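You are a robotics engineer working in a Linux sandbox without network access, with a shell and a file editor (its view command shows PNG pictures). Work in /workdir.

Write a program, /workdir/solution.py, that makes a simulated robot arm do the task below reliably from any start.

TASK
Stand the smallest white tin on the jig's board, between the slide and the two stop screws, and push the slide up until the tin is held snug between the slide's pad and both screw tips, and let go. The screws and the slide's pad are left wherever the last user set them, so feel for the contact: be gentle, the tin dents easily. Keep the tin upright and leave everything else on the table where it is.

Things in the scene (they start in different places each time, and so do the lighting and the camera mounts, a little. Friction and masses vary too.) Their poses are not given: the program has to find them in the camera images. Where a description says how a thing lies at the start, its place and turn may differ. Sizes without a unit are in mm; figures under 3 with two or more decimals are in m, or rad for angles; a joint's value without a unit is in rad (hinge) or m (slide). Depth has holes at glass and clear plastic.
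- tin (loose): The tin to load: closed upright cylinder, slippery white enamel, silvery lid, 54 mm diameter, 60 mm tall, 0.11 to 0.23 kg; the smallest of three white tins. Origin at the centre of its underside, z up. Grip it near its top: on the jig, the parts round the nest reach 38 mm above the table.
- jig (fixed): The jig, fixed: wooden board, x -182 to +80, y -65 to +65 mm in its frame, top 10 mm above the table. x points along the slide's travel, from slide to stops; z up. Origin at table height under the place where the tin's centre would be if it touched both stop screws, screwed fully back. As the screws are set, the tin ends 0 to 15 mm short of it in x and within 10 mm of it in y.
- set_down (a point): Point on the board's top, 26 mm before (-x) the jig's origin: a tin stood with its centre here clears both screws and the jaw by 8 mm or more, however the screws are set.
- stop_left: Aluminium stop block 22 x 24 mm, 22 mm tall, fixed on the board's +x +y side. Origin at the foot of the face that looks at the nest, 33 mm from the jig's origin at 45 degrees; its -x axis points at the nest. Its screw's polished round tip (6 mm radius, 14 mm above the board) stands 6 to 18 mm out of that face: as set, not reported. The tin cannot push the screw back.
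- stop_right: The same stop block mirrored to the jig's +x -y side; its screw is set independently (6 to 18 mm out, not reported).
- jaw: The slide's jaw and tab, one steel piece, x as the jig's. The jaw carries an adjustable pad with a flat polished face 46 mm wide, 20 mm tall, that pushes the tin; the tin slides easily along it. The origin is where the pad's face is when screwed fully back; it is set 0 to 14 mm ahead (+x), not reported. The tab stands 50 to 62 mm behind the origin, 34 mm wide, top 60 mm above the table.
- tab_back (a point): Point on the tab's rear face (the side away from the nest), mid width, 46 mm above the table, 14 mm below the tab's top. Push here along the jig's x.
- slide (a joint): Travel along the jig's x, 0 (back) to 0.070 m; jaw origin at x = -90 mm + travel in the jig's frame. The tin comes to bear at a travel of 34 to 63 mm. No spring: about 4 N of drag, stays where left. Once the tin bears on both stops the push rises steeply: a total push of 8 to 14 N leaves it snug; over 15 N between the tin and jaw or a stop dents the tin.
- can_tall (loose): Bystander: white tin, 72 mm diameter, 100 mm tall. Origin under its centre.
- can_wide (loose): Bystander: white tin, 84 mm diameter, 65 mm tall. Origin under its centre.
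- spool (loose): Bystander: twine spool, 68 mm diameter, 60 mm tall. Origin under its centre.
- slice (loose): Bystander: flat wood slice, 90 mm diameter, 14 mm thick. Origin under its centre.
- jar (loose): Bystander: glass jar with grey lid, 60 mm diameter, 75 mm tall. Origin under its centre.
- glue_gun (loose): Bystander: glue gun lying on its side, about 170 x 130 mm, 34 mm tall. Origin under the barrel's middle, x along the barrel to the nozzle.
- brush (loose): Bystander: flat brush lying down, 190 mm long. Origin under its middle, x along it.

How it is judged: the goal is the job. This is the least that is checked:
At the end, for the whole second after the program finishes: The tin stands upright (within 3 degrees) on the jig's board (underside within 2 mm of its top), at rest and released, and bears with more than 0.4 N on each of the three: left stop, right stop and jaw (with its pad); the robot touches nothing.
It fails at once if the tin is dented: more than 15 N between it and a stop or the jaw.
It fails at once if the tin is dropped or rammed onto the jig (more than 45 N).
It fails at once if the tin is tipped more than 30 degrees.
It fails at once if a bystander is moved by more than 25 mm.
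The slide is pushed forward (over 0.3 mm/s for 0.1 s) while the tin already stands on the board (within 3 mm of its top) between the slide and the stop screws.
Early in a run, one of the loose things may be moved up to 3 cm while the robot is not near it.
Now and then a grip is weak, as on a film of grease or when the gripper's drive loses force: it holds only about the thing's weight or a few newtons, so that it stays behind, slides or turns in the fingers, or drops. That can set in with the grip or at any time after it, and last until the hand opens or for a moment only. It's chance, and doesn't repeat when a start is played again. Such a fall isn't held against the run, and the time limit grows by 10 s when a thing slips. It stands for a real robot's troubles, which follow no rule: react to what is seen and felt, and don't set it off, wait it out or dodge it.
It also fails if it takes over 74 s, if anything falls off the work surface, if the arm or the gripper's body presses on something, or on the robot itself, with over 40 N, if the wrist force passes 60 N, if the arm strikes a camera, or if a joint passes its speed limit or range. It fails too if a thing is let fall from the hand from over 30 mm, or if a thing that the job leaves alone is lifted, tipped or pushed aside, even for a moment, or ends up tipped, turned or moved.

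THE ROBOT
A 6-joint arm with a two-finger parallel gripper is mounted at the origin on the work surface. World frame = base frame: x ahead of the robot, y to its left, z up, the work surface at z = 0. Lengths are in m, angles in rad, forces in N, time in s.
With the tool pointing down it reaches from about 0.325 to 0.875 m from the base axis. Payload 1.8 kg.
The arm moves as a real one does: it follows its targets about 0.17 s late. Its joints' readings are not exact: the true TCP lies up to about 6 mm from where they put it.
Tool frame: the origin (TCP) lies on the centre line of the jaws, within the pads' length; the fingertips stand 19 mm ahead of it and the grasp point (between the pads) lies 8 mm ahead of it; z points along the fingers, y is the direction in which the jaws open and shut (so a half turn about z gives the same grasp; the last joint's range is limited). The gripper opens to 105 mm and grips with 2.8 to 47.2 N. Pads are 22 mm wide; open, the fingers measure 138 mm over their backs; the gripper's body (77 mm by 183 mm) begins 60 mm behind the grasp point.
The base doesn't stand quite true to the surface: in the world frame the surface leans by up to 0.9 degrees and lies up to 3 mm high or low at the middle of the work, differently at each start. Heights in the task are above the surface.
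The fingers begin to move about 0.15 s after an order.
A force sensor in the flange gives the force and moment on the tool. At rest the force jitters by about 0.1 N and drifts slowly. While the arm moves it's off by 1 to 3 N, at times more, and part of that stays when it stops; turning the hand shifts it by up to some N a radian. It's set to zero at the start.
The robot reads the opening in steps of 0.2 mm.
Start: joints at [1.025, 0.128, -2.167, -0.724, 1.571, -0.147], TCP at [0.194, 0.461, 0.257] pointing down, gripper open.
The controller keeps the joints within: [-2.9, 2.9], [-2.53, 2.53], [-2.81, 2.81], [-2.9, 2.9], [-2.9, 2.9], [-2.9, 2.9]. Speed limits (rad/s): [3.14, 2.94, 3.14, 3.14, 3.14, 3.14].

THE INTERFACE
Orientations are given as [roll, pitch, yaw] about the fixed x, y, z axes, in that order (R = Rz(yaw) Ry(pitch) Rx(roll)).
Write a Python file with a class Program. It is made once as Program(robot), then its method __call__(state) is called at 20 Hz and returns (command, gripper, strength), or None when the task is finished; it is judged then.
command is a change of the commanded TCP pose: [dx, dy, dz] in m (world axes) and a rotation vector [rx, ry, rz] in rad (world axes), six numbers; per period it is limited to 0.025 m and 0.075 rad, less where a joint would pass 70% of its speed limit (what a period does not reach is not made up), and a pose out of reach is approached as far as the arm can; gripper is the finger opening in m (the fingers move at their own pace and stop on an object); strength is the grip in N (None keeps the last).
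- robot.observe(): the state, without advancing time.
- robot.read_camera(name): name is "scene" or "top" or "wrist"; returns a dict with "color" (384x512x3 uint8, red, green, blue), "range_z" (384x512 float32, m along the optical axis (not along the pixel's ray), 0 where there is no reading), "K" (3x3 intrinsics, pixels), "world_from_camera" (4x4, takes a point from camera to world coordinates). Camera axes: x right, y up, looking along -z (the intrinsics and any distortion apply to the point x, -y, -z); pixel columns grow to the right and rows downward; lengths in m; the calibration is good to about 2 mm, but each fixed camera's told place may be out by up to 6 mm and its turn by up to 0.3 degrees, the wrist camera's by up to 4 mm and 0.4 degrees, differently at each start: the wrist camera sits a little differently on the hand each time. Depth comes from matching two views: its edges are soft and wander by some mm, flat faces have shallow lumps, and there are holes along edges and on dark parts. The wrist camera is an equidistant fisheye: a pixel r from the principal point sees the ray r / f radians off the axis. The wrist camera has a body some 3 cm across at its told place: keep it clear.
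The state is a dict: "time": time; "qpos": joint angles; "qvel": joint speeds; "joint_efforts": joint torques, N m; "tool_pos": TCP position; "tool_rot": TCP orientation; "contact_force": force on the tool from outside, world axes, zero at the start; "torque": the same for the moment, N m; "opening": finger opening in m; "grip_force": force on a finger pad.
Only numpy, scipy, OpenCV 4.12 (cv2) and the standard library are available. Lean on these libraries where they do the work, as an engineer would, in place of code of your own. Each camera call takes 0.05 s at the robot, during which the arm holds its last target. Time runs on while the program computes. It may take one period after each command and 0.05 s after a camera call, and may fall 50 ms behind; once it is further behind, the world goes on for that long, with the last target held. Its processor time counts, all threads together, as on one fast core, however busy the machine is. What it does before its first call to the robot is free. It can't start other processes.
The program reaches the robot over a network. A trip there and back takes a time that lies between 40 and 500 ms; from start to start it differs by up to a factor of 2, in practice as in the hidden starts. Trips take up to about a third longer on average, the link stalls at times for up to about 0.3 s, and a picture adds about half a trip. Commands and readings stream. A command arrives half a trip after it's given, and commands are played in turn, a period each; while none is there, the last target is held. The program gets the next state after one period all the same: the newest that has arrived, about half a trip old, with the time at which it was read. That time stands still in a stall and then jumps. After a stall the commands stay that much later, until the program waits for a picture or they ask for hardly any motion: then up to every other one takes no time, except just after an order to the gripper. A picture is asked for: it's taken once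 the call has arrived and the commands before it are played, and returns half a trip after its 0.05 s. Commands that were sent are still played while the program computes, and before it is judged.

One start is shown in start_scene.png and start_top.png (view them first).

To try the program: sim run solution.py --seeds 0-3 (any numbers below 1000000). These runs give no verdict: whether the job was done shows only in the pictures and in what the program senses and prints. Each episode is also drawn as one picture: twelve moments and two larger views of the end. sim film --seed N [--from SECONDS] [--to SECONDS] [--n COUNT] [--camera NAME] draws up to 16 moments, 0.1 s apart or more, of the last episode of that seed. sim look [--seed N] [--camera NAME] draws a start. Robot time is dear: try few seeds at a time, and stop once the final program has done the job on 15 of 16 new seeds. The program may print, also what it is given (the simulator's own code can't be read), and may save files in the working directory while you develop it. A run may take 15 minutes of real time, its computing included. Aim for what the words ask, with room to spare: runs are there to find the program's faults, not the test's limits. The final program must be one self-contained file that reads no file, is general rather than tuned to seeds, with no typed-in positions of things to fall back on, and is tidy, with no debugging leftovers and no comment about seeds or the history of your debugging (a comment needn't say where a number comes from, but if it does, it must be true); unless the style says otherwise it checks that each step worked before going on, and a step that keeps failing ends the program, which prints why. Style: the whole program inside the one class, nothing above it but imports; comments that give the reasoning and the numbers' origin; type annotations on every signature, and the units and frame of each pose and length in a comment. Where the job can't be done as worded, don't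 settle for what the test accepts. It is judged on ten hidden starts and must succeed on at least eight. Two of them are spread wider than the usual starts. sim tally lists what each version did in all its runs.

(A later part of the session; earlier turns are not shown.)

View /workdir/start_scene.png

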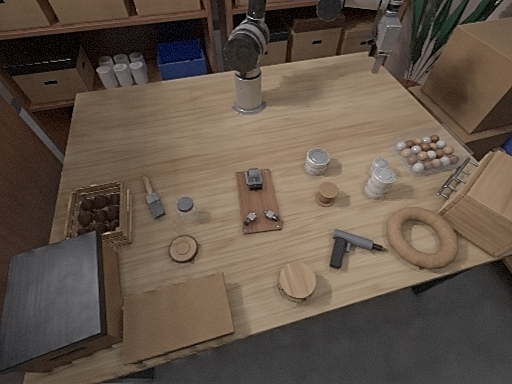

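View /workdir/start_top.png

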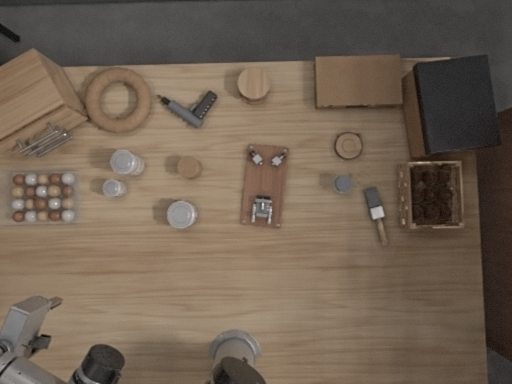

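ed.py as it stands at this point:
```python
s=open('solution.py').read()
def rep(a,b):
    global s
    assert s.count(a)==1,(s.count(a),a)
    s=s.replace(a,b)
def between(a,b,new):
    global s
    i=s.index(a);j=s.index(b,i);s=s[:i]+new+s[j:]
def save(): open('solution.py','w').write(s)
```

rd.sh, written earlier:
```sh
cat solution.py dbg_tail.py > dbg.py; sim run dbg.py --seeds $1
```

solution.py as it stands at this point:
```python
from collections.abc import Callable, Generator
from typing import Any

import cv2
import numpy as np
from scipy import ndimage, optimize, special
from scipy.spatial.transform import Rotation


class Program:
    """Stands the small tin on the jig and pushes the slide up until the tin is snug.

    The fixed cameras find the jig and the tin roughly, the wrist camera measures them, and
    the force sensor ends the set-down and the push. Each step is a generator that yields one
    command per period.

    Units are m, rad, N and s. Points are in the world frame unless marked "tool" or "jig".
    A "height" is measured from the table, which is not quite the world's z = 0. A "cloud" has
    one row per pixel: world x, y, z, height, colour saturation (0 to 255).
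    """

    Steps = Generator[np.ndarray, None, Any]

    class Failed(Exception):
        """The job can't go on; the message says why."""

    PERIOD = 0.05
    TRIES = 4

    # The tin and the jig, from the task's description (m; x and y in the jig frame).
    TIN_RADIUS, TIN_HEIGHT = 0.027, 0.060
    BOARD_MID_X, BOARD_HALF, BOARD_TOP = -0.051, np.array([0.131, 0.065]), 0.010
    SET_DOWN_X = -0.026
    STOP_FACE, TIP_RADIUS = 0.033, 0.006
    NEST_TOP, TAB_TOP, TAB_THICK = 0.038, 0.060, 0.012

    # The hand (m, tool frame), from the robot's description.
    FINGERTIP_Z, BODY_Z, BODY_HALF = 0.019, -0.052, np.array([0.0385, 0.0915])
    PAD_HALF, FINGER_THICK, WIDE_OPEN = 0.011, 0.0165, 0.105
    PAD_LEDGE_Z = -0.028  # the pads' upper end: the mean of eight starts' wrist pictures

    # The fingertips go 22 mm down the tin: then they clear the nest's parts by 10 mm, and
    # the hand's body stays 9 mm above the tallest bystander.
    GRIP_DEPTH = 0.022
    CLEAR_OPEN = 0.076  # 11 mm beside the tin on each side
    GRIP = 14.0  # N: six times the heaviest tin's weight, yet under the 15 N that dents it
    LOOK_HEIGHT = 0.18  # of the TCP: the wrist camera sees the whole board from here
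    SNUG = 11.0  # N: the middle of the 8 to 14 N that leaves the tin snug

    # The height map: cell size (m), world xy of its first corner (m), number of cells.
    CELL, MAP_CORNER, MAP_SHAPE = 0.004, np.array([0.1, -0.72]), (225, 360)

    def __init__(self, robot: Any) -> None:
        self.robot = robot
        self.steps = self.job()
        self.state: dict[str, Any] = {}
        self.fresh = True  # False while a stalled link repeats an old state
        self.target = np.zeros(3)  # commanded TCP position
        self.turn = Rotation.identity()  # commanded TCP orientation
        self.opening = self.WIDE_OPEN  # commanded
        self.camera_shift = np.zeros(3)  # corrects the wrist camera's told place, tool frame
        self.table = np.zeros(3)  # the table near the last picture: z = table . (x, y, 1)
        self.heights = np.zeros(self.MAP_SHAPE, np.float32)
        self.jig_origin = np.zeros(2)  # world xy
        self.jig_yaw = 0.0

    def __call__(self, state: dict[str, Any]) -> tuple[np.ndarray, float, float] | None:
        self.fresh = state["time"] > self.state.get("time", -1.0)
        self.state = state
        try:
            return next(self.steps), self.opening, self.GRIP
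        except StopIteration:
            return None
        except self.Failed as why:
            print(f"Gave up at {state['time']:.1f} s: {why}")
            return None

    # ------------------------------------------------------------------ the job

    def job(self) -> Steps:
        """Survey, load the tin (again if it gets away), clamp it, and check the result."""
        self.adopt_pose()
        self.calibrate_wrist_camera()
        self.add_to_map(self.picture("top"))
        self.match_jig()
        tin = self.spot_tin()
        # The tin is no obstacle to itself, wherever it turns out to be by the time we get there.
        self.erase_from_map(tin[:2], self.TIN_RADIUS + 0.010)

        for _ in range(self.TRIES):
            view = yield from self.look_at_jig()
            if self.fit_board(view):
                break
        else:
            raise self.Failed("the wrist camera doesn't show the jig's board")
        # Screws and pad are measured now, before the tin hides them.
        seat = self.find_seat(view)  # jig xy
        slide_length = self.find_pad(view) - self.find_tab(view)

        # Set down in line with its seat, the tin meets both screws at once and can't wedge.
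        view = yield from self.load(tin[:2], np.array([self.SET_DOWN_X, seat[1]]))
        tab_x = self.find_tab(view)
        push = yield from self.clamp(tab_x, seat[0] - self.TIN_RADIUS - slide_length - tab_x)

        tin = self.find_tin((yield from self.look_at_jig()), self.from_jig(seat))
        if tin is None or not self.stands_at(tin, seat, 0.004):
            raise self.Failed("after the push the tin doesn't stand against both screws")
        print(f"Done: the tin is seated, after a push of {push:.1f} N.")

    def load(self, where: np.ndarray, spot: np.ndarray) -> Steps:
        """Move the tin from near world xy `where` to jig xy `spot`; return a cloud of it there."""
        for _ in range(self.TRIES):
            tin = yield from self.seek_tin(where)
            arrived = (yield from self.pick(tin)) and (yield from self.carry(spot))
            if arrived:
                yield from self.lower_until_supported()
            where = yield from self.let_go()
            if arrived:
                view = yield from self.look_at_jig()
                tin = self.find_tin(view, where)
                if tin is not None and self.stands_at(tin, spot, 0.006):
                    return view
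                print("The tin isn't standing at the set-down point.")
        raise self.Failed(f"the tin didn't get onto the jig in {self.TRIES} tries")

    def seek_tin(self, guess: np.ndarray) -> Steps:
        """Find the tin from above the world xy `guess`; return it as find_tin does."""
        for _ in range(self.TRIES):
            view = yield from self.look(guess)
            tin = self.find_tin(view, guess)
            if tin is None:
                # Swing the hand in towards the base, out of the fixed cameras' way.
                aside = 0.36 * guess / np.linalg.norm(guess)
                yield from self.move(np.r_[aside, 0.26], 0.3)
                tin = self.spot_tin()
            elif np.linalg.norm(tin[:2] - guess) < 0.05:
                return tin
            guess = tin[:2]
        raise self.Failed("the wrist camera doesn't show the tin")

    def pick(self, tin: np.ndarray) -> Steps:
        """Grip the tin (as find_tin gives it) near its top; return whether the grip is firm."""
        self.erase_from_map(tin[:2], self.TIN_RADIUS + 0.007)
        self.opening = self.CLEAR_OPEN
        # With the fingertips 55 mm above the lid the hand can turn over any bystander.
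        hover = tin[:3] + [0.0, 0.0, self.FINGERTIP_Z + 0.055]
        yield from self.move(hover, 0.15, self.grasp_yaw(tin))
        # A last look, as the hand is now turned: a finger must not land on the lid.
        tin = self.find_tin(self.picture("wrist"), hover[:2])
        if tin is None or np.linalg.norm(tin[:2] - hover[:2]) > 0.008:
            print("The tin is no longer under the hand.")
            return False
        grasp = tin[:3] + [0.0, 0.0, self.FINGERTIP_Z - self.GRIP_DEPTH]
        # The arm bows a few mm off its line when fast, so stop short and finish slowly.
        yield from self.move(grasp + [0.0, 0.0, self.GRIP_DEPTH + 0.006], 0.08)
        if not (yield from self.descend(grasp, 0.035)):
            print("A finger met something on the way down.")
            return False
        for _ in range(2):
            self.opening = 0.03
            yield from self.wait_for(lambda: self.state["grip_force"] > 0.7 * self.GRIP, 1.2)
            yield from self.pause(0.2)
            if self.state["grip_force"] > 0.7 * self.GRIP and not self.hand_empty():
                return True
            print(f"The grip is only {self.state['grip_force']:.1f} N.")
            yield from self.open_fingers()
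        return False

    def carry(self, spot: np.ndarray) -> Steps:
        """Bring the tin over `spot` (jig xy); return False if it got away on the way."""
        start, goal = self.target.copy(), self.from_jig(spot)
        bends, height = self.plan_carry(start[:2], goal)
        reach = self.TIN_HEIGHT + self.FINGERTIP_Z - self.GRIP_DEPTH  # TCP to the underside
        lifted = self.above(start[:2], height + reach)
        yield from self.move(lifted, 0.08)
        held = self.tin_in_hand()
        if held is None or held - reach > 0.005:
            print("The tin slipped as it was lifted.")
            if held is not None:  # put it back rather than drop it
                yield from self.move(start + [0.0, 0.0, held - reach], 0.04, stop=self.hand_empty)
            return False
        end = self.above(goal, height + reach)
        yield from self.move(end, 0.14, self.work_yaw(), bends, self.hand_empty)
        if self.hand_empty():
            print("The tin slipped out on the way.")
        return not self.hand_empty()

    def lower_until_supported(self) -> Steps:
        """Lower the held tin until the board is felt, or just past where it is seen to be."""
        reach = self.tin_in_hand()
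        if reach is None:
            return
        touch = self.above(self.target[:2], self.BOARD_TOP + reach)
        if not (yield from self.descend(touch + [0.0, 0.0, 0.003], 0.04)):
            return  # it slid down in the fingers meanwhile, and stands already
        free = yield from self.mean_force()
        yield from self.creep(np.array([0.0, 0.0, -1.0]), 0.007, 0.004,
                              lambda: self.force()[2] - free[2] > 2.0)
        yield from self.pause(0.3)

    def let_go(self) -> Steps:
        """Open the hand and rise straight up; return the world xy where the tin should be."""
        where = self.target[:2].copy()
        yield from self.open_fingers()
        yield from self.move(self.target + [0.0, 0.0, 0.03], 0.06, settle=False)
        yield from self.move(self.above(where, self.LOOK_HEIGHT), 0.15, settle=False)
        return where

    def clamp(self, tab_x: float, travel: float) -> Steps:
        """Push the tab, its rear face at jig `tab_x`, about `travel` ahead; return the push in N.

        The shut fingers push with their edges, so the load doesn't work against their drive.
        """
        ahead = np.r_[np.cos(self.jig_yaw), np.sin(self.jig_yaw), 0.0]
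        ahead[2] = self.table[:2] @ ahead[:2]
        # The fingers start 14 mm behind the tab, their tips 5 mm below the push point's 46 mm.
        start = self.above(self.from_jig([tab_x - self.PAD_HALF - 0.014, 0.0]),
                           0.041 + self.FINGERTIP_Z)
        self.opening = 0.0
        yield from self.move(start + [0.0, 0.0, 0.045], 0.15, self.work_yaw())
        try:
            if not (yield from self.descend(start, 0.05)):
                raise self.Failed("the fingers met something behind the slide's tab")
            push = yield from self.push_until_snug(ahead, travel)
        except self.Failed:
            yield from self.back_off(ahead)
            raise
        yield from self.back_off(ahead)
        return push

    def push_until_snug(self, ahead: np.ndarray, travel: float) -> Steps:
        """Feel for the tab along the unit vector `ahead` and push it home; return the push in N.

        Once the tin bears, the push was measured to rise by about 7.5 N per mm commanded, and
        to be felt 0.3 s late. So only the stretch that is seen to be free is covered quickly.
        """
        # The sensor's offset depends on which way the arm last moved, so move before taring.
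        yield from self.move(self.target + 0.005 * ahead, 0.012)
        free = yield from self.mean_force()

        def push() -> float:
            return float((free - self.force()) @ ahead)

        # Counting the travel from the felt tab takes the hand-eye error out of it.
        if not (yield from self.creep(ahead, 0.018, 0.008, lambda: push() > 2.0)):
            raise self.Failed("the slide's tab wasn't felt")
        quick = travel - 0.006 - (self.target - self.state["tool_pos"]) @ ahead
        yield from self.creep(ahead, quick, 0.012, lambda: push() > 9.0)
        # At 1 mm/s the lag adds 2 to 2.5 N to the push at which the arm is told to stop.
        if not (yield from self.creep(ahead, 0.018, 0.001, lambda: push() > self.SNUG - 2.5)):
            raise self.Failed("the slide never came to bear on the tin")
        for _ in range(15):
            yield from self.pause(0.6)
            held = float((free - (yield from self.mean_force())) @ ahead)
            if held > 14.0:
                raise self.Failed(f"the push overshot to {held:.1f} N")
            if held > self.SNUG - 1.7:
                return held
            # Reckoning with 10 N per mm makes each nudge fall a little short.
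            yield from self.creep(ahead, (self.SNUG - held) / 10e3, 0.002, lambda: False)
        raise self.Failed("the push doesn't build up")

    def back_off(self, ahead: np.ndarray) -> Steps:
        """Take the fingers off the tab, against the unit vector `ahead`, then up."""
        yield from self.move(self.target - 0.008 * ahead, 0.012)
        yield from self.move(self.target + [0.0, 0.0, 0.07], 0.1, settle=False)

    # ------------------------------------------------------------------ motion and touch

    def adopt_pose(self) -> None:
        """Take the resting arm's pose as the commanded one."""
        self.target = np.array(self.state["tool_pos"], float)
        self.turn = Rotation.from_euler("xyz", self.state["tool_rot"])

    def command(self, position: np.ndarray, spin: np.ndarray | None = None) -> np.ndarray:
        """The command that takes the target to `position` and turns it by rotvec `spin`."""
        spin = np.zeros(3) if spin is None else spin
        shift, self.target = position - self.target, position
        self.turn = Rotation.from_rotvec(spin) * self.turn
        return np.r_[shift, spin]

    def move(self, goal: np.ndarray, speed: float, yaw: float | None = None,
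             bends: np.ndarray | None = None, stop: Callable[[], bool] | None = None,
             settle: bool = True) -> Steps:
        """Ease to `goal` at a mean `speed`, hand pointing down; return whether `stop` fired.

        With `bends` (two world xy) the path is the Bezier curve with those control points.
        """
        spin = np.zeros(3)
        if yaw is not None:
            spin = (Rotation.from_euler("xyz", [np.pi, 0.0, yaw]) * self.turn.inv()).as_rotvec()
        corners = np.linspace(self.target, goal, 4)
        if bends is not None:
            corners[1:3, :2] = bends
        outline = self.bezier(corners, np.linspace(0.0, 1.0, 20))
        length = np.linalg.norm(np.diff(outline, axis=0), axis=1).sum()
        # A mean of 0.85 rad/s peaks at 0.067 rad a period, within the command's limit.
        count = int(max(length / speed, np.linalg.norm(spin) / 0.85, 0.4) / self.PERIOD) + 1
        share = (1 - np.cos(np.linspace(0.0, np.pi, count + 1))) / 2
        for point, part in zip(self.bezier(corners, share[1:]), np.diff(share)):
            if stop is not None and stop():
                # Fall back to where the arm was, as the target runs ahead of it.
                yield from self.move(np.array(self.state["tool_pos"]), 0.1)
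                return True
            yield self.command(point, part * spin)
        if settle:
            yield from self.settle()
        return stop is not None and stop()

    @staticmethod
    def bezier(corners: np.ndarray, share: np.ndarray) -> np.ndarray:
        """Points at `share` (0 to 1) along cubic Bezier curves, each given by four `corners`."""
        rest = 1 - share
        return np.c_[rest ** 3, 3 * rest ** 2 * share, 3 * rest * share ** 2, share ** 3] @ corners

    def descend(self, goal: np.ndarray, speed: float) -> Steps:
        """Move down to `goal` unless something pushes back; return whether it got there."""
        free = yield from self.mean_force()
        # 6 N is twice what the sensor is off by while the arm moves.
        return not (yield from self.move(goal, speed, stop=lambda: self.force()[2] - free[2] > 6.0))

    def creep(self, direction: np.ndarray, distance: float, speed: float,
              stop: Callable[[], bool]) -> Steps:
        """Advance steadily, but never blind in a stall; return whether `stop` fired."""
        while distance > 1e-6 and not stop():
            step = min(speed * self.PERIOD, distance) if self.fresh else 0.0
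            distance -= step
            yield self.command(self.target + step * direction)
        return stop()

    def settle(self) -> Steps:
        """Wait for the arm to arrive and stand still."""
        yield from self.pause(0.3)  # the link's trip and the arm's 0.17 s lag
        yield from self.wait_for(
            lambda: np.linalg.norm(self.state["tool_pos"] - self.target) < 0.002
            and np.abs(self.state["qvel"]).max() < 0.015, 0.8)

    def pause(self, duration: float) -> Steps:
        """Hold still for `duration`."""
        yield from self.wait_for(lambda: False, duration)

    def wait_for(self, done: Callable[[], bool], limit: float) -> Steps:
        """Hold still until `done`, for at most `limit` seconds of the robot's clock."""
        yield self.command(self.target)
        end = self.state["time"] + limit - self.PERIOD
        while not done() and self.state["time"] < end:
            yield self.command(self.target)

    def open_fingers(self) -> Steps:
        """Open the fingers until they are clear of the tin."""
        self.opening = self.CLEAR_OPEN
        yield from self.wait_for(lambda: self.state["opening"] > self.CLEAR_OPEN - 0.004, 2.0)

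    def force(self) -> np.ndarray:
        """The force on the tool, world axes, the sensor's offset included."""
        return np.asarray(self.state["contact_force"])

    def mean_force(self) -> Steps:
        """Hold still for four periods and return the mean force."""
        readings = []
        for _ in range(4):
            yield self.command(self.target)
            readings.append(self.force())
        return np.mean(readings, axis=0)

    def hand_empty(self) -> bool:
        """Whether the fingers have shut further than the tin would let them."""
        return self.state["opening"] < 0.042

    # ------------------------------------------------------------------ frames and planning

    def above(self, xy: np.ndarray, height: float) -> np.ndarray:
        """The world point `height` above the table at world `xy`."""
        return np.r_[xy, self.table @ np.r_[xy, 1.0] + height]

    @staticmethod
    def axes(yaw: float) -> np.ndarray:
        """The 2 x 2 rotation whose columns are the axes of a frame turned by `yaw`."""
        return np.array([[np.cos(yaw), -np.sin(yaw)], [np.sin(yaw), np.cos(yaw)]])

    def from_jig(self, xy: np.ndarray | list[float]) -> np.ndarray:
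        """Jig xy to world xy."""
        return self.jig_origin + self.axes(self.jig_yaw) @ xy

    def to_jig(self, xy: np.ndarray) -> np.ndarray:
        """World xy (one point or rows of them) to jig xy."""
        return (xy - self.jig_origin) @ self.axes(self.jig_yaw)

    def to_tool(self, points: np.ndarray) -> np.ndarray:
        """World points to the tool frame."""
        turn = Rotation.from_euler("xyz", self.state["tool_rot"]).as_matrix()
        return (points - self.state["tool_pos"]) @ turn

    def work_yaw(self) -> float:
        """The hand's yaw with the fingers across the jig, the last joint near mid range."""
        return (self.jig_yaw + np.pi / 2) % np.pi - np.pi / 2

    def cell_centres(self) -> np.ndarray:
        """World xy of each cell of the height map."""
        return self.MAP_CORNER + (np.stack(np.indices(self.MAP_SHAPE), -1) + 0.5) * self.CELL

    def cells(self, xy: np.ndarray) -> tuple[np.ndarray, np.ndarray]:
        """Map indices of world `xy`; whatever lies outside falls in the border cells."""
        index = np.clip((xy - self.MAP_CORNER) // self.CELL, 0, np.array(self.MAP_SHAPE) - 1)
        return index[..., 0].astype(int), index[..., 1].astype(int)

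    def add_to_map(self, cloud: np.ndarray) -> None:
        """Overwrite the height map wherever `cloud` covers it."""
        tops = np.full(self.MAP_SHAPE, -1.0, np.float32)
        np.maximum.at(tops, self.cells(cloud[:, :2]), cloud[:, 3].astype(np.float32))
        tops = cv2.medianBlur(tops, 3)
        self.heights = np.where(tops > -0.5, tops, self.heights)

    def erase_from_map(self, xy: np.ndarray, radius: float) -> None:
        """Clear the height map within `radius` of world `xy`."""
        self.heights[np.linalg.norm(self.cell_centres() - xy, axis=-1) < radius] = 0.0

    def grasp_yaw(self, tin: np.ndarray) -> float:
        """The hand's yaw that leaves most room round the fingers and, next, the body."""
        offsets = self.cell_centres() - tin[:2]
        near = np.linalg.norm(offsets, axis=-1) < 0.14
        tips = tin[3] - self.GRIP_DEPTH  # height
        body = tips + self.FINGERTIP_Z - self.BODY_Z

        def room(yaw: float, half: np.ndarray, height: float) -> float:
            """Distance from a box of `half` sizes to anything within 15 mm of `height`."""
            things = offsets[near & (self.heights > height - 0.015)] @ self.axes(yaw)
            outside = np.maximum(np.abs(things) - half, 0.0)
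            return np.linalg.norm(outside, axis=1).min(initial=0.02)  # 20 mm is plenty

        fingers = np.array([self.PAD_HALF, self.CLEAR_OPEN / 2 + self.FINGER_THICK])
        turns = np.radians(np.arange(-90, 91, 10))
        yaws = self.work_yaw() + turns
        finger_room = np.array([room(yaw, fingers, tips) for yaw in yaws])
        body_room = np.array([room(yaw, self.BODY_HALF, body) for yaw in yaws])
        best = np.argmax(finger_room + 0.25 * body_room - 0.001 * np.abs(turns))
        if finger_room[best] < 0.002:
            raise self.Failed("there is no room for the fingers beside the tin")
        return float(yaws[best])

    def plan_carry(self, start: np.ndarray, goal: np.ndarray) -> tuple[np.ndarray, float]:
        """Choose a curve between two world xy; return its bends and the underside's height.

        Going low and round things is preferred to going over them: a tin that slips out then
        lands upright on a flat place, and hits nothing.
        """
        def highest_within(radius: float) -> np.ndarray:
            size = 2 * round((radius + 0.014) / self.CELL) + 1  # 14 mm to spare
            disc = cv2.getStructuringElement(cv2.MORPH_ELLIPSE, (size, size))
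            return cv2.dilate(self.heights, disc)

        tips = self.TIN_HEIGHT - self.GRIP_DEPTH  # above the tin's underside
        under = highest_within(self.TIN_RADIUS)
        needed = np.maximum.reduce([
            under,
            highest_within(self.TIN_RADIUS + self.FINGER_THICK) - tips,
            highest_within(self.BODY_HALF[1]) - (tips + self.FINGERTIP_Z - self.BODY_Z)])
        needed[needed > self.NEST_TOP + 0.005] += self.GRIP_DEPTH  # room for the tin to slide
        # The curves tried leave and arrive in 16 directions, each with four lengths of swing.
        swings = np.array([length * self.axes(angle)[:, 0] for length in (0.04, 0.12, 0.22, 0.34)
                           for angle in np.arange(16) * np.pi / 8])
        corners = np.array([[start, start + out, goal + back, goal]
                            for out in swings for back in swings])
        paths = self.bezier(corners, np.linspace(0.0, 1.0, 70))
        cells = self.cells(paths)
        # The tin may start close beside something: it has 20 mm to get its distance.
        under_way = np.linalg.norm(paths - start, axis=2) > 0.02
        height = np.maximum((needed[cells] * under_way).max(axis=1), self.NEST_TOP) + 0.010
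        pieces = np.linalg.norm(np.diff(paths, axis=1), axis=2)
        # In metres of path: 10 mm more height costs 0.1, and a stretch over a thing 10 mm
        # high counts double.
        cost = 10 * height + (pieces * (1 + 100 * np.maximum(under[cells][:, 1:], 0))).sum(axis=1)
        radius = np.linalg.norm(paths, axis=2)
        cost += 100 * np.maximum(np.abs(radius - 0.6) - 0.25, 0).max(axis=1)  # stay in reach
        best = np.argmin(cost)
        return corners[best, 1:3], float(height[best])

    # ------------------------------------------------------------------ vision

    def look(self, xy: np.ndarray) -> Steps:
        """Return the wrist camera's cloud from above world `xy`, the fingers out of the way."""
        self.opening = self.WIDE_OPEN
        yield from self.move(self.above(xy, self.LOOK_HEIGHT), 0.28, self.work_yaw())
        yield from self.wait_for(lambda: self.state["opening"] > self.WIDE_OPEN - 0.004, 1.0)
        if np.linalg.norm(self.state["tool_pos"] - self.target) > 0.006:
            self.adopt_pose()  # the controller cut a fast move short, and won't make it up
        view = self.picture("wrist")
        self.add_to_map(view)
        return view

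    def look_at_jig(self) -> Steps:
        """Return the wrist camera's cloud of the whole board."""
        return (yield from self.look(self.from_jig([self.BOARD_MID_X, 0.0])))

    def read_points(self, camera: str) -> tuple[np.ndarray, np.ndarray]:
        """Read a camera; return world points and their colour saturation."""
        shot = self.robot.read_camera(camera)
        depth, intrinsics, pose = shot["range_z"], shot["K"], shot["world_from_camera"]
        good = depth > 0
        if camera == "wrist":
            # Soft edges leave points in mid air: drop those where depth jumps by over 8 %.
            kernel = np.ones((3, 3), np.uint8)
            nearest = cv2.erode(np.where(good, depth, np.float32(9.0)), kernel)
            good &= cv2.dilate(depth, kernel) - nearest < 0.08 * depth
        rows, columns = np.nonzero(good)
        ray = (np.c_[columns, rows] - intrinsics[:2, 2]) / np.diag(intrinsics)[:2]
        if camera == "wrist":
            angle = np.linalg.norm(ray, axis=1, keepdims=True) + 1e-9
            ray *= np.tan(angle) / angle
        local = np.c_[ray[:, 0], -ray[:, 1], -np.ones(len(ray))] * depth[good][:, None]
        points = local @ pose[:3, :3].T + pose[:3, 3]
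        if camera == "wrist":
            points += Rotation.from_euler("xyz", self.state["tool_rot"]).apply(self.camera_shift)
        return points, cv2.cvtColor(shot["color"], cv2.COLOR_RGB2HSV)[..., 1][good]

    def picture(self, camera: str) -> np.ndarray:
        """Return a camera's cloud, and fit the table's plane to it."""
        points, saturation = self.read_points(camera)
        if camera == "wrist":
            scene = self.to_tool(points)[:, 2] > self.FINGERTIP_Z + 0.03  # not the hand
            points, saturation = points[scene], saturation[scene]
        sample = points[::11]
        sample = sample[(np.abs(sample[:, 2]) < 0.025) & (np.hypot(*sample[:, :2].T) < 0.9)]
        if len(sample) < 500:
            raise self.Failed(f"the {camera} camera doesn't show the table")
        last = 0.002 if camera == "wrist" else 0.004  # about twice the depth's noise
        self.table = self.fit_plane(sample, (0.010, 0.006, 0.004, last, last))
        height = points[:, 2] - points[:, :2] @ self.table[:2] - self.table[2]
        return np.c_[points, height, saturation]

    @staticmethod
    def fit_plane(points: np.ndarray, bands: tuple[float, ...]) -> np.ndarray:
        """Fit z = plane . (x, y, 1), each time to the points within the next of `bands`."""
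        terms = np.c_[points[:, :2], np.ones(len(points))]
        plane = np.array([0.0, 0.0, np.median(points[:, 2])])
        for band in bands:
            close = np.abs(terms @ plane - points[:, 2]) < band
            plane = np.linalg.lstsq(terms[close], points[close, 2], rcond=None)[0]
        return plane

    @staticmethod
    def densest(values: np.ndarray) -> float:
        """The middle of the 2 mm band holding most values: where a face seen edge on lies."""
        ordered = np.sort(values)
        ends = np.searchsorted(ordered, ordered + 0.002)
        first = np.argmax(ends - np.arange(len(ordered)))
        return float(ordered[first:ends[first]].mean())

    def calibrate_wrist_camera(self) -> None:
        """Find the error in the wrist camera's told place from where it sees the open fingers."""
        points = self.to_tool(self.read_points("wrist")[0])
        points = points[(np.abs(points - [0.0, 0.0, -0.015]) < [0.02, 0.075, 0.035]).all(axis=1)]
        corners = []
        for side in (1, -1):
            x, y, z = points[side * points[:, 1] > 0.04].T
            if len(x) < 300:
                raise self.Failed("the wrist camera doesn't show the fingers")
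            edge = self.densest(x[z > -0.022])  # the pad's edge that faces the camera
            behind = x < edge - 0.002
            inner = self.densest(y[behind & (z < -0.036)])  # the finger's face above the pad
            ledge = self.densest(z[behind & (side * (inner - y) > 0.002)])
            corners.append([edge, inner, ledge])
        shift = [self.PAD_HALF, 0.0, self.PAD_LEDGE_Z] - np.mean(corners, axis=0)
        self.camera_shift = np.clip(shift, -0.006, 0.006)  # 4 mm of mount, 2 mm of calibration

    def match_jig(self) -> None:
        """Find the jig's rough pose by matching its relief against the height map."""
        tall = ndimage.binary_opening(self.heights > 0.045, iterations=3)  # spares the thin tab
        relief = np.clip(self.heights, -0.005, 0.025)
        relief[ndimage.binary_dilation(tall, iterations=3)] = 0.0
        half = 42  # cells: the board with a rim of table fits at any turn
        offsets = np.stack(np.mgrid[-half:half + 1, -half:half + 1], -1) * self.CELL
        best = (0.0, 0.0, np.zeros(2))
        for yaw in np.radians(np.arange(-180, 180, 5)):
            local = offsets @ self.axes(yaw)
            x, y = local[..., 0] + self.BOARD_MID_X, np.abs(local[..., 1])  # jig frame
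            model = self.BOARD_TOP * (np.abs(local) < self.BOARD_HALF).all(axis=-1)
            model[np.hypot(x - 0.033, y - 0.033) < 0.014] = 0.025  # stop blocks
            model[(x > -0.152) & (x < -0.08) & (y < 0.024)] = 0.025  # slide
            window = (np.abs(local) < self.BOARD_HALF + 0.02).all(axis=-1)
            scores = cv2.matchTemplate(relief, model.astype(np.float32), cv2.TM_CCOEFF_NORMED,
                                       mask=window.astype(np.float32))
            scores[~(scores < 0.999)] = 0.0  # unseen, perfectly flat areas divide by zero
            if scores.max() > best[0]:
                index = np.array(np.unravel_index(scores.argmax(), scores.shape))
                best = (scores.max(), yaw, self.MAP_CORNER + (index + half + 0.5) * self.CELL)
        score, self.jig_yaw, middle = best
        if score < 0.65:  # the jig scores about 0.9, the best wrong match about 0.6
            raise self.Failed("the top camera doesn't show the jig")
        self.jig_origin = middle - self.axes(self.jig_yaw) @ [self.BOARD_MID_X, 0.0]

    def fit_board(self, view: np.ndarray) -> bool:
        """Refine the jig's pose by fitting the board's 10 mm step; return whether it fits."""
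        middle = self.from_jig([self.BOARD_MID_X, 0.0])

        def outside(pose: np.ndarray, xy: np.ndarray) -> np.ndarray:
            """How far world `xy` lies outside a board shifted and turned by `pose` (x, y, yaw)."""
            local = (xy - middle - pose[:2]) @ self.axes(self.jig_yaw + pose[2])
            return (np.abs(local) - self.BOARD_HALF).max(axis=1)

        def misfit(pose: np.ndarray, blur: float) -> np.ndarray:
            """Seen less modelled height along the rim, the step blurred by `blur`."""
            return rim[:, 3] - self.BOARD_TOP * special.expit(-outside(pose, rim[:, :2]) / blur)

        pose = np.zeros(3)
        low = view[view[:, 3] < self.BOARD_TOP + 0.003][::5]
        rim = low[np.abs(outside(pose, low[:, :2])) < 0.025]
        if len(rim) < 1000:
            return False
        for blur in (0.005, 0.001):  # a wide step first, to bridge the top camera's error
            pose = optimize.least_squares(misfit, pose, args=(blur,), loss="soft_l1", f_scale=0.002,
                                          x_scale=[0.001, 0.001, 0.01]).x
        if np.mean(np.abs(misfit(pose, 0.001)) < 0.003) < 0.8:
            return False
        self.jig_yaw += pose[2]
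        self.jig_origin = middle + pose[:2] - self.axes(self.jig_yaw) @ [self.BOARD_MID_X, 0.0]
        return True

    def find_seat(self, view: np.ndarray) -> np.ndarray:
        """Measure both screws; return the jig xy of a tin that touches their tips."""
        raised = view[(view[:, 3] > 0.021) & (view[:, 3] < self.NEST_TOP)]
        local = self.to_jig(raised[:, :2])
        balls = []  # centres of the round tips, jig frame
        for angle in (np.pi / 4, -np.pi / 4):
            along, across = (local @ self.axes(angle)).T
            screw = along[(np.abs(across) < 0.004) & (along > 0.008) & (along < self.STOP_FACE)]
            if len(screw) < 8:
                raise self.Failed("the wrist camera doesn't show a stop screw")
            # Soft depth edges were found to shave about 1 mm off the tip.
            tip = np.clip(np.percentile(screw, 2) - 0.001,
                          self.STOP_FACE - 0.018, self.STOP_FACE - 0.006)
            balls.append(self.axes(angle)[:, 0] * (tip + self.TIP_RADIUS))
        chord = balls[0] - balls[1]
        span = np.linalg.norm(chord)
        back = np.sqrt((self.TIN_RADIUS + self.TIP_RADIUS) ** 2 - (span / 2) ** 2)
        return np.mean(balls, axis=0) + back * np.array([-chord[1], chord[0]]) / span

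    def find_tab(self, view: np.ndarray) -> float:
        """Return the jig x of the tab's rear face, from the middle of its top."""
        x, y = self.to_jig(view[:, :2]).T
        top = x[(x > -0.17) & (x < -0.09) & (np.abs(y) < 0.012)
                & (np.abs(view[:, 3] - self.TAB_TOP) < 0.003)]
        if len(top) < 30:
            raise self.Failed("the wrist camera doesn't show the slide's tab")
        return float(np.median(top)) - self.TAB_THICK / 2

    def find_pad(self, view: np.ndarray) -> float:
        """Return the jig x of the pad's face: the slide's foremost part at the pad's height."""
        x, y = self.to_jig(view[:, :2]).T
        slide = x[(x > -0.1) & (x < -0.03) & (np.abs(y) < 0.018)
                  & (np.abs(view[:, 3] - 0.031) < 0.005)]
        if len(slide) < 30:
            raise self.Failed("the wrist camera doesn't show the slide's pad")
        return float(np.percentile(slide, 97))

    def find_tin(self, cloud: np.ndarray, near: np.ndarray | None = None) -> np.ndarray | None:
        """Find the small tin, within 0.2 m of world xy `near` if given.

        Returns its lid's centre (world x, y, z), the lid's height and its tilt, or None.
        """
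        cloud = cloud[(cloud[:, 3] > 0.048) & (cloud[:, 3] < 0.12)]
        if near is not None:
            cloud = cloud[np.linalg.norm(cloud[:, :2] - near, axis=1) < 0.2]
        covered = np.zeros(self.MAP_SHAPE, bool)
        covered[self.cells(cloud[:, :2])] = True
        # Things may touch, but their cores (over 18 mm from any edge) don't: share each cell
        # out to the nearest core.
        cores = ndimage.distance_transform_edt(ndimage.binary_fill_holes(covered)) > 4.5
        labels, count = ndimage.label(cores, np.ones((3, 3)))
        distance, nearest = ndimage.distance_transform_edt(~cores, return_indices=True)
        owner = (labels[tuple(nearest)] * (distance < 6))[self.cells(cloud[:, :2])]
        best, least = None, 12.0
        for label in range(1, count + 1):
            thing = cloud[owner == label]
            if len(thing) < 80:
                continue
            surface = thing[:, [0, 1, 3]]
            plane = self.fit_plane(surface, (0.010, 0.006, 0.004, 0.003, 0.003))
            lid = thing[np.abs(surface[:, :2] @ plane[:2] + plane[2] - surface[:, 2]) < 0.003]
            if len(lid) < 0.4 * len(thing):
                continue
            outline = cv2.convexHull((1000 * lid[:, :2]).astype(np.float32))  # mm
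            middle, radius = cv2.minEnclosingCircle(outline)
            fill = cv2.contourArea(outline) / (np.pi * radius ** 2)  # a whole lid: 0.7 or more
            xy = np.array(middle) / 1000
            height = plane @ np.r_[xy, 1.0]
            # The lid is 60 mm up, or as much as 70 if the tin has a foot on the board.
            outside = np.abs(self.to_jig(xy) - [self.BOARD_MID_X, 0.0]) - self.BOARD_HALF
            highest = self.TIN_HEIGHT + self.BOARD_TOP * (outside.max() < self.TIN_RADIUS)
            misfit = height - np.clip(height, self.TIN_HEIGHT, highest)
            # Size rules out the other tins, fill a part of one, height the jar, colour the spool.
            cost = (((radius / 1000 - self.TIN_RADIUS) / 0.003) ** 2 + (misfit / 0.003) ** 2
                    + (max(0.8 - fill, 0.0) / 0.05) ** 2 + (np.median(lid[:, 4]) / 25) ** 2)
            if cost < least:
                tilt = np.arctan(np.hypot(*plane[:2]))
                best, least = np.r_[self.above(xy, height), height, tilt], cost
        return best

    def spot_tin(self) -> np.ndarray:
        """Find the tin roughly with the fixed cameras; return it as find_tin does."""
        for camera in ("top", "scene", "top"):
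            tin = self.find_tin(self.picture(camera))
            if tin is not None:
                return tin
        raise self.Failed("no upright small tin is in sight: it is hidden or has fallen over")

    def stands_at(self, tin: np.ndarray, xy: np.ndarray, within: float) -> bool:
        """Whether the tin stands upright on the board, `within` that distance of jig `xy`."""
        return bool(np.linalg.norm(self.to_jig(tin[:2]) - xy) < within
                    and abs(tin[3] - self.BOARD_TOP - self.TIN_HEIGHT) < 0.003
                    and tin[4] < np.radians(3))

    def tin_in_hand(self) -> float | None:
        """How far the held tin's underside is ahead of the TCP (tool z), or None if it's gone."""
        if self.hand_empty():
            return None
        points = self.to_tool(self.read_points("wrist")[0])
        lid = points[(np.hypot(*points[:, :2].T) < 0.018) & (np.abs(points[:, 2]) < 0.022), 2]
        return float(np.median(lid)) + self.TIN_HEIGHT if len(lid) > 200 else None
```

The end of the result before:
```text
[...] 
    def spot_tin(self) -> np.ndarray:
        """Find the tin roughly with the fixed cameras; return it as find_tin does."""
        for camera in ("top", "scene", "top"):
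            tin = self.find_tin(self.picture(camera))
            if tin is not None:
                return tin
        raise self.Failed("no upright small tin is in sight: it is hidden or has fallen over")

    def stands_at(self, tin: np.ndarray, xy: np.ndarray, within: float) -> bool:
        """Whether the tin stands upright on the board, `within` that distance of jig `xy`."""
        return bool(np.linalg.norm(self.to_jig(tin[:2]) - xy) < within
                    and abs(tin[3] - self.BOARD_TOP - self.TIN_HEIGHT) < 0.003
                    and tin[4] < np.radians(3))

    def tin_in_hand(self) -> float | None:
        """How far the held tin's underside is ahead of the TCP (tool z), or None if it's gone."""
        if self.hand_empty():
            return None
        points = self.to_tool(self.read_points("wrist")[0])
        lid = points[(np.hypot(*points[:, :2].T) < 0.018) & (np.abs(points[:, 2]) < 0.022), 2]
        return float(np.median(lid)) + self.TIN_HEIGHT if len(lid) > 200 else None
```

```bash
cd /workdir; python3 - <<'E'
from ed import *
rep('''with the fixed cameras; return''','''with the top camera; return''')
rep('''        for camera in ("top", "scene", "top"):
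            tin = self.find_tin(self.picture(camera))''','''        for _ in range(self.TRIES):
            tin = self.find_tin(self.picture("top"))''')
rep("out of the fixed cameras' way","out of the top camera's way")
rep('''    The fixed cameras find the jig and the tin roughly, the wrist camera measures them, and
    the force sensor ends the set-down and the push. Each step is a generator that yields one
    command per period.''','''    The top camera finds the jig and the tin roughly, the wrist camera measures them, and the
    force sensor ends the set-down and the push. Each step is a generator that yields one
    command per period.''')
rep('''    CLEAR_OPEN = 0.076''','''    HELD_REACH = TIN_HEIGHT + FINGERTIP_Z - GRIP_DEPTH  # tool z of the held tin's underside
    CLEAR_OPEN = 0.076''')
between('        reach = self.TIN_HEIGHT + self.FINGERTIP_Z','        yield from self.move(end, 0.14','''        yield from self.move(self.above(start[:2], height + self.HELD_REACH), 0.08)
        if self.held_reach() > self.HELD_REACH + 0.005 or self.hand_empty():
            print("The tin slipped as it was lifted.")
            yield from self.lower_onto(start[2] - self.HELD_REACH)
            return False
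        end = self.above(goal, height + self.HELD_REACH)
''')
between('    def lower_until_supported','    def let_go','''    def lower_onto(self, floor_z: float) -> Steps:
        """Lower the tin, if still held, until the surface at world z `floor_z` is felt."""
        reach = self.held_reach()
        down = np.array([0.0, 0.0, -1.0])
        # A tin that drops out now lets the fingers shut above its lid. Until their tips are
        # below where that lid would be, go slowly enough to stop within the lag.
        tips_over_lid = self.target[2] - self.FINGERTIP_Z - floor_z - self.TIN_HEIGHT
        free = yield from self.mean_force()
        if (yield from self.creep(down, tips_over_lid + 0.003, 0.010,
                                  lambda: self.hand_empty() or self.force()[2] - free[2] > 4.0)):
            return
        near = np.r_[self.target[:2], min(floor_z + reach + 0.003, self.target[2])]
        if not (yield from self.descend(near, 0.03)):
            return  # it slid down in the fingers meanwhile, and stands already
        free = yield from self.mean_force()
        yield from self.creep(down, 0.007, 0.004, lambda: self.force()[2] - free[2] > 2.0)
        yield from self.pause(0.3)

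''')
rep('yield from self.lower_until_supported()','yield from self.lower_onto(self.above(self.target[:2], self.BOARD_TOP)[2])')
between('    def tin_in_hand','        points = self.to_tool(self.read_points("wrist")[0])\n        lid','''    def held_reach(self) -> float:
        """Tool z of the held tin's underside as seen now; as gripped if its lid doesn't show."""
''')
rep('if len(lid) > 200 else None','if len(lid) > 200 else self.HELD_REACH')
save()
E
sed -i 's/tin_in_hand/held_reach/' dbg_tail.py
cat > inj_tail.py <<'E'

_D = Program
class Program(_D):
    faults = FAULTS; until = -1; z0 = None; zmax = 0; weak = False
    def __call__(s, st):
        r = super().__call__(st)
        if r is None: return r
        held = st['grip_force'] > 10 and 0.045 < st['opening'] < 0.06
        if not held: s.z0 = None; s.zmax = 0
        elif s.z0 is None: s.z0 = s.target[2]
        s.zmax = max(s.zmax, s.target[2]) if held else 0
        if s.faults and held and st['time'] > s.until + 1:
            f = s.faults[0]
            if f == 'weak' and s.target[2] > s.z0 + .001:
                s.faults = s.faults[1:]; s.weak = True; s.until = st['time']; print('INJECT', f, st['time'])
            if f == 'lower' and abs(s.to_jig(s.target[:2])[1]) < .012 and s.target[2] < s.zmax - .004 and abs(r[0][0]) < 1e-7:
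                s.faults = s.faults[1:]; s.until = st['time'] + .2; print('INJECT', f, st['time'])
        if r[1] > .07: s.weak = False
        if s.weak: return r[0], r[1], 2.8
        return (r[0], 0.058, r[2]) if st['time'] < s.until else r
E
inj(){ (cat solution.py dbg_tail.py; sed "s/FAULTS/$2/" inj_tail.py) > inj.py; sim run inj.py --seeds $1; }
inj 8-8 "['weak','lower']"
```

```text
seed 8: ran (66.56 s, 0.6 s of it while the program computed)
  peaks (forces smoothed over 0.04 s; joint_speed as a share of its limit): {'wrist_N': 10.82, 'joint_speed': 0.4}
  printed:
    0.0 calibrate_wrist_camera [0.0026 0.0012 0.0003]
    0.0 match_jig (None, array([ 0.6402, -0.0571]), 0.17453292519943295, array([-0.0056, -0.001 ,  0.0054]))
    0.0 find_tin (array([0.4302, 0.2243, 0.0637, 0.0612, 0.0751]), array([-0.158 ,  0.3136]))
    4.2 fit_board (True, array([ 0.6348, -0.0543]), 0.17339317650645203, array([-0.0109, -0.0025,  0.0031]))
    4.2 find_seat [-0.0074 -0.0077]
    4.2 find_pad -0.06965059148830875
    4.2 find_tab -0.14253485149325826
    6.2 find_tin (array([0.4419, 0.2314, 0.0587, 0.0608, 0.0068]), array([-0.1407,  0.3146]))
    6.2 grasp_yaw 1.0460578025036167
    8.1 find_tin (array([0.4428, 0.2317, 0.0586, 0.0607, 0.0011]), array([-0.1397,  0.3148]))
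    11.4 plan_carry (array([[0.4711, 0.2034],
           [0.7406, 0.2478]]), 0.04800000041723251)
    INJECT weak 11.4667
    12.5 held_reach 0.049379881735183026
    The tin slipped as it was lifted.
    12.5 held_reach 0.04917291445485829
    16.2 find_tin (array([0.4446, 0.2307, 0.0586, 0.0607, 0.0056]), array([-0.1381,  0.3135]))
    16.2 grasp_yaw 1.0460578025036167
    18.2 find_tin (array([0.4444, 0.2314, 0.0586, 0.0607, 0.0013]), array([-0.1383,  0.3142]))
    21.5 plan_carry (array([[0.4597, 0.1944],
           [0.7406, 0.2478]]), 0.04800000041723251)
    22.5 held_reach 0.05700254842057562
    26.2 held_reach 0.05695505838876438
    INJECT lower 26.9
    30.1 find_tin (array([ 0.6235, -0.0823,  0.0672,  0.0708,  0.0083]), array([-0.016 , -0.0256]))
    The tin isn't standing at the set-down point.
    31.5 find_tin (array([ 0.6237, -0.082 ,  0.0672,  0.0707,  0.0073]), array([-0.0157, -0.0254]))
    31.5 grasp_yaw 0.17339317650645203
    32.5 find_tin (array([ 0.6237, -0.0825,  0.0672,  0.0707,  0.0009]), array([-0.0158, -0.0259]))
    35.7 plan_carry (array([[ 0.5954, -0.0542],
           [ 0.6258, -0.1033]]), 0.04800000041723251)
    36.6 held_reach 0.05765196059395091
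    37.7 held_reach 0.05763314759569957
    45.4 find_tin (array([ 0.6108, -0.0668,  0.0673,  0.0708,  0.0081]), array([-0.0258, -0.0082]))
    45.4 find_tab -0.1420489211322068
    PUSH gap 11.6 travel pred 34.8 real 36.1 drag 4.1/4.4 pad-sensor final 9.8 peak 9.8  wrist 10.3
    65.0 find_tin (array([ 0.6302, -0.0632,  0.0671,  0.0707,  0.0025]), array([-0.0061, -0.008 ]))
    Done: the tin is seated, after a push of 10.3 N.
    tag 50545978
seed 8 drawn, picture: /workdir/pics/film_20_8.png
1 run
```

```bash
cd /workdir; awk 'length>100' solution.py; sim run solution.py --seeds 100-103;  sim run solution.py --seeds 104-107
```

```text
seed 100: ran (45.88 s, 0.63 s of it while the program computed)
  peaks (forces smoothed over 0.04 s; joint_speed as a share of its limit): {'wrist_N': 12.64, 'joint_speed': 0.3}
  printed:
    Done: the tin is seated, after a push of 10.2 N.
seed 101: ran (44.76 s, 0.6 s of it while the program computed)
  peaks (forces smoothed over 0.04 s; joint_speed as a share of its limit): {'wrist_N': 10.39, 'joint_speed': 0.33}
  printed:
    Done: the tin is seated, after a push of 10.3 N.
seed 102: ran (48.12 s, 0.63 s of it while the program computed)
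  peaks (forces smoothed over 0.04 s; joint_speed as a share of its limit): {'wrist_N': 11.88, 'joint_speed': 0.33}
  printed:
    Done: the tin is seated, after a push of 11.1 N.
seed 103: ran (46.94 s, 0.68 s of it while the program computed)
  peaks (forces smoothed over 0.04 s; joint_speed as a share of its limit): {'wrist_N': 11.54, 'joint_speed': 0.37}
  printed:
    Done: the tin is seated, after a push of 10.5 N.
seed 100 drawn, picture: /workdir/pics/film_24_100.png
seed 101 drawn, picture: /workdir/pics/film_24_101.png
seed 102 drawn, picture: /workdir/pics/film_24_102.png
seed 103 drawn, picture: /workdir/pics/film_24_103.png
4 run
seed 104: ran (39.88 s, 0.6 s of it while the program computed)
  peaks (forces smoothed over 0.04 s; joint_speed as a share of its limit): {'wrist_N': 12.8, 'joint_speed': 0.32}
  printed:
    Done: the tin is seated, after a push of 10.4 N.
seed 105: ran (42.39 s, 0.68 s of it while the program computed)
  peaks (forces smoothed over 0.04 s; joint_speed as a share of its limit): {'wrist_N': 12.02, 'joint_speed': 0.32}
  printed:
    Done: the tin is seated, after a push of 10.8 N.
seed 106: ran (42.78 s, 0.6 s of it while the program computed)
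  peaks (forces smoothed over 0.04 s; joint_speed as a share of its limit): {'wrist_N': 13.86, 'joint_speed': 0.34}
  printed:
    Done: the tin is seated, after a push of 10.9 N.
seed 107: ran (45.18 s, 0.66 s of it while the program computed)
  peaks (forces smoothed over 0.04 s; joint_speed as a share of its limit): {'wrist_N': 11.06, 'joint_speed': 0.38}
  printed:
    Done: the tin is seated, after a push of 10.1 N.
seed 104 drawn, picture: /workdir/pics/film_28_104.png
seed 105 drawn, picture: /workdir/pics/film_28_105.png
seed 106 drawn, picture: /workdir/pics/film_28_106.png
seed 107 drawn, picture: /workdir/pics/film_28_107.png
4 run
```

```bash
cd /workdir; sim run solution.py --seeds 108-111;  sim run solution.py --seeds 112-115; sim tally; python3 - <<'E'
import cv2,glob,numpy as np
ims=[]
for s in range(100,116):
    im=cv2.imread(glob.glob(f'/workdir/pics/film_*_{s}.png')[0])[675:][90:310,190:420]
    im=cv2.resize(im,None,fx=1.7,fy=1.7,interpolation=cv2.INTER_CUBIC);cv2.putText(im,str(s),(5,25),0,.8,(0,255,255),2);ims.append(im)
cv2.imwrite('/workdir/a.png',np.vstack([np.hstack(ims[i:i+4]) for i in range(0,16,4)]))
E
```

View /workdir/a.png

```text
seed 108: ran (43.84 s, 0.64 s of it while the program computed)
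  peaks (forces smoothed over 0.04 s; joint_speed as a share of its limit): {'wrist_N': 11.23, 'joint_speed': 0.33}
  printed:
    Done: the tin is seated, after a push of 10.2 N.
seed 109: ran (41.53 s, 0.61 s of it while the program computed)
  peaks (forces smoothed over 0.04 s; joint_speed as a share of its limit): {'wrist_N': 11.91, 'joint_speed': 0.34}
  printed:
    Done: the tin is seated, after a push of 10.6 N.
seed 110: ran (46.85 s, 0.65 s of it while the program computed)
  peaks (forces smoothed over 0.04 s; joint_speed as a share of its limit): {'wrist_N': 12.13, 'joint_speed': 0.29}
  printed:
    Done: the tin is seated, after a push of 10.1 N.
seed 111: ran (41.86 s, 0.65 s of it while the program computed)
  peaks (forces smoothed over 0.04 s; joint_speed as a share of its limit): {'wrist_N': 10.65, 'joint_speed': 0.39}
  printed:
    Done: the tin is seated, after a push of 10.2 N.
seed 108 drawn, picture: /workdir/pics/film_32_108.png
seed 109 drawn, picture: /workdir/pics/film_32_109.png
seed 110 drawn, picture: /workdir/pics/film_32_110.png
seed 111 drawn, picture: /workdir/pics/film_32_111.png
4 run
seed 112: ran (42.24 s, 0.6 s of it while the program computed)
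  peaks (forces smoothed over 0.04 s; joint_speed as a share of its limit): {'wrist_N': 13.54, 'joint_speed': 0.39}
  printed:
    Done: the tin is seated, after a push of 10.9 N.
seed 113: ran (45.13 s, 0.68 s of it while the program computed)
  peaks (forces smoothed over 0.04 s; joint_speed as a share of its limit): {'wrist_N': 10.88, 'joint_speed': 0.39}
  printed:
    Done: the tin is seated, after a push of 10.2 N.
seed 114: ran (44.38 s, 0.56 s of it while the program computed)
  peaks (forces smoothed over 0.04 s; joint_speed as a share of its limit): {'wrist_N': 10.22, 'joint_speed': 0.35}
  printed:
    Done: the tin is seated, after a push of 10.3 N.
seed 115: ran (43.17 s, 0.59 s of it while the program computed)
  peaks (forces smoothed over 0.04 s; joint_speed as a share of its limit): {'wrist_N': 11.81, 'joint_speed': 0.36}
  printed:
    Done: the tin is seated, after a push of 10.3 N.
seed 112 drawn, picture: /workdir/pics/film_36_112.png
seed 113 drawn, picture: /workdir/pics/film_36_113.png
seed 114 drawn, picture: /workdir/pics/film_36_114.png
seed 115 drawn, picture: /workdir/pics/film_36_115.png
4 run
version 1, grab.py: 8 runs, on seeds 0-7; peak wrist force 0 N, highest fall 0 mm, largest shift of a thing to be left alone 0 mm
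version 2, ex.py: 1 runs, on seeds 3; peak wrist force 2 N, highest fall 0 mm, largest shift of a thing to be left alone 0 mm
version 3, dbg.py: 1 runs, on seeds 3; peak wrist force 12 N, highest fall 0 mm, largest shift of a thing to be left alone 0 mm
version 4, dbg.py: 3 runs, on seeds 0-2; peak wrist force 15 N, highest fall 0 mm, largest shift of a thing to be left alone 0 mm
version 5, dbg.py: 4 runs, on seeds 1-2,4-5; peak wrist force 13 N, highest fall 0 mm, largest shift of a thing to be left alone 0 mm
version 6, inj.py: 1 runs, on seeds 6; peak wrist force 3 N, highest fall 20 mm, largest shift of a thing to be left alone 0 mm
version 7, inj.py: 1 runs, on seeds 7; peak wrist force 15 N, highest fall 20 mm, largest shift of a thing to be left alone 0 mm
version 8, inj.py: 1 runs, on seeds 8; peak wrist force 11 N, highest fall 16 mm, largest shift of a thing to be left alone 0 mm
version 9, solution.py as it stands: 16 runs, on seeds 100-115; peak wrist force 14 N, highest fall 0 mm, largest shift of a thing to be left alone 0 mm
```

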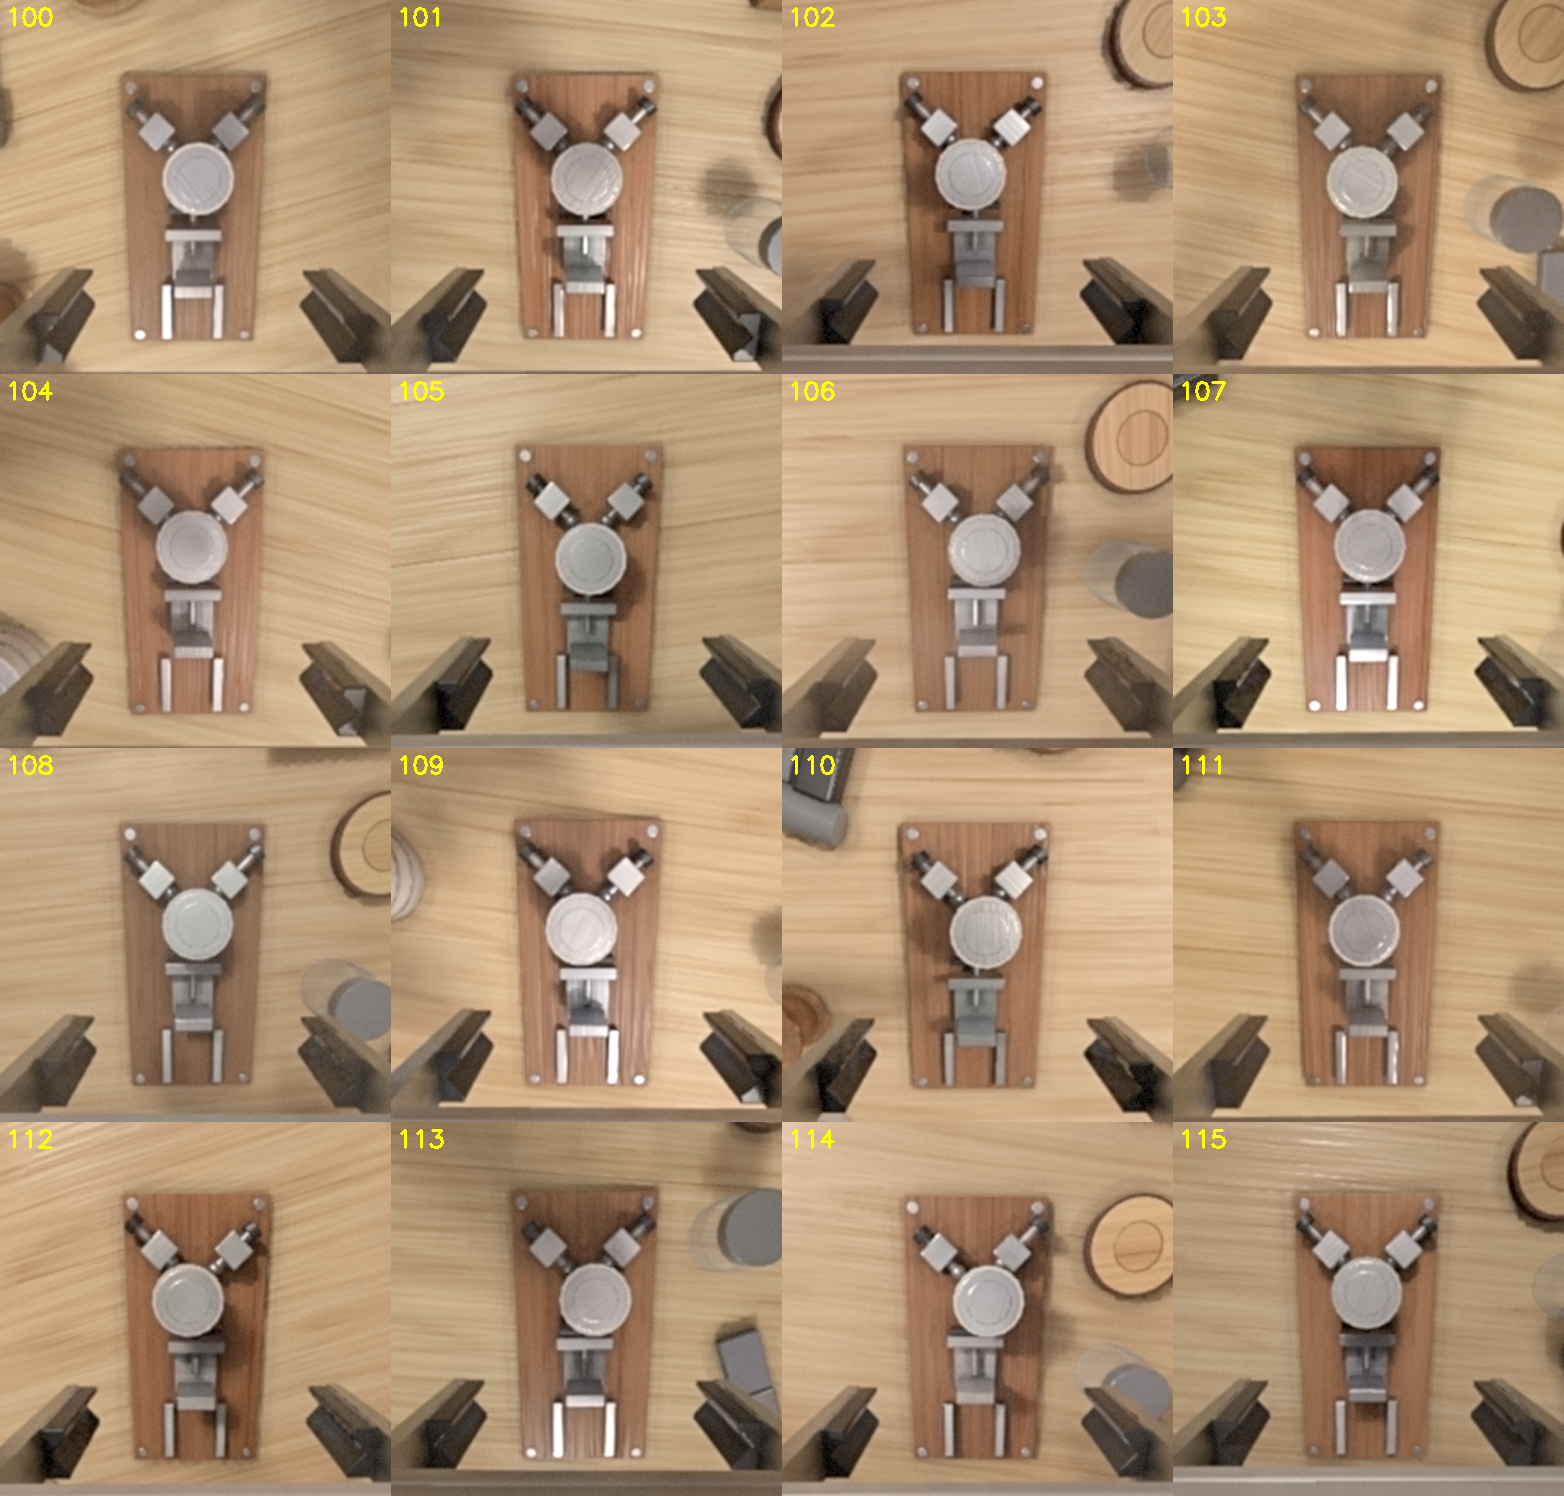

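```bash
cd /workdir; rm -rf data __pycache__ a.png b.png coarse.py dbg.py dbg_tail.py ed.py ex.py grab.py inj.py inj_tail.py off.py off2.py off3.py old.py pl.py probe.py rd.sh u.py v.py; ls; sim tally | tail -1
```

```text
pics
solution.py
start_scene.png
start_top.png
version 9, solution.py as it stands: 16 runs, on seeds 100-115; peak wrist force 14 N, highest fall 0 mm, largest shift of a thing to be left alone 0 mm
```

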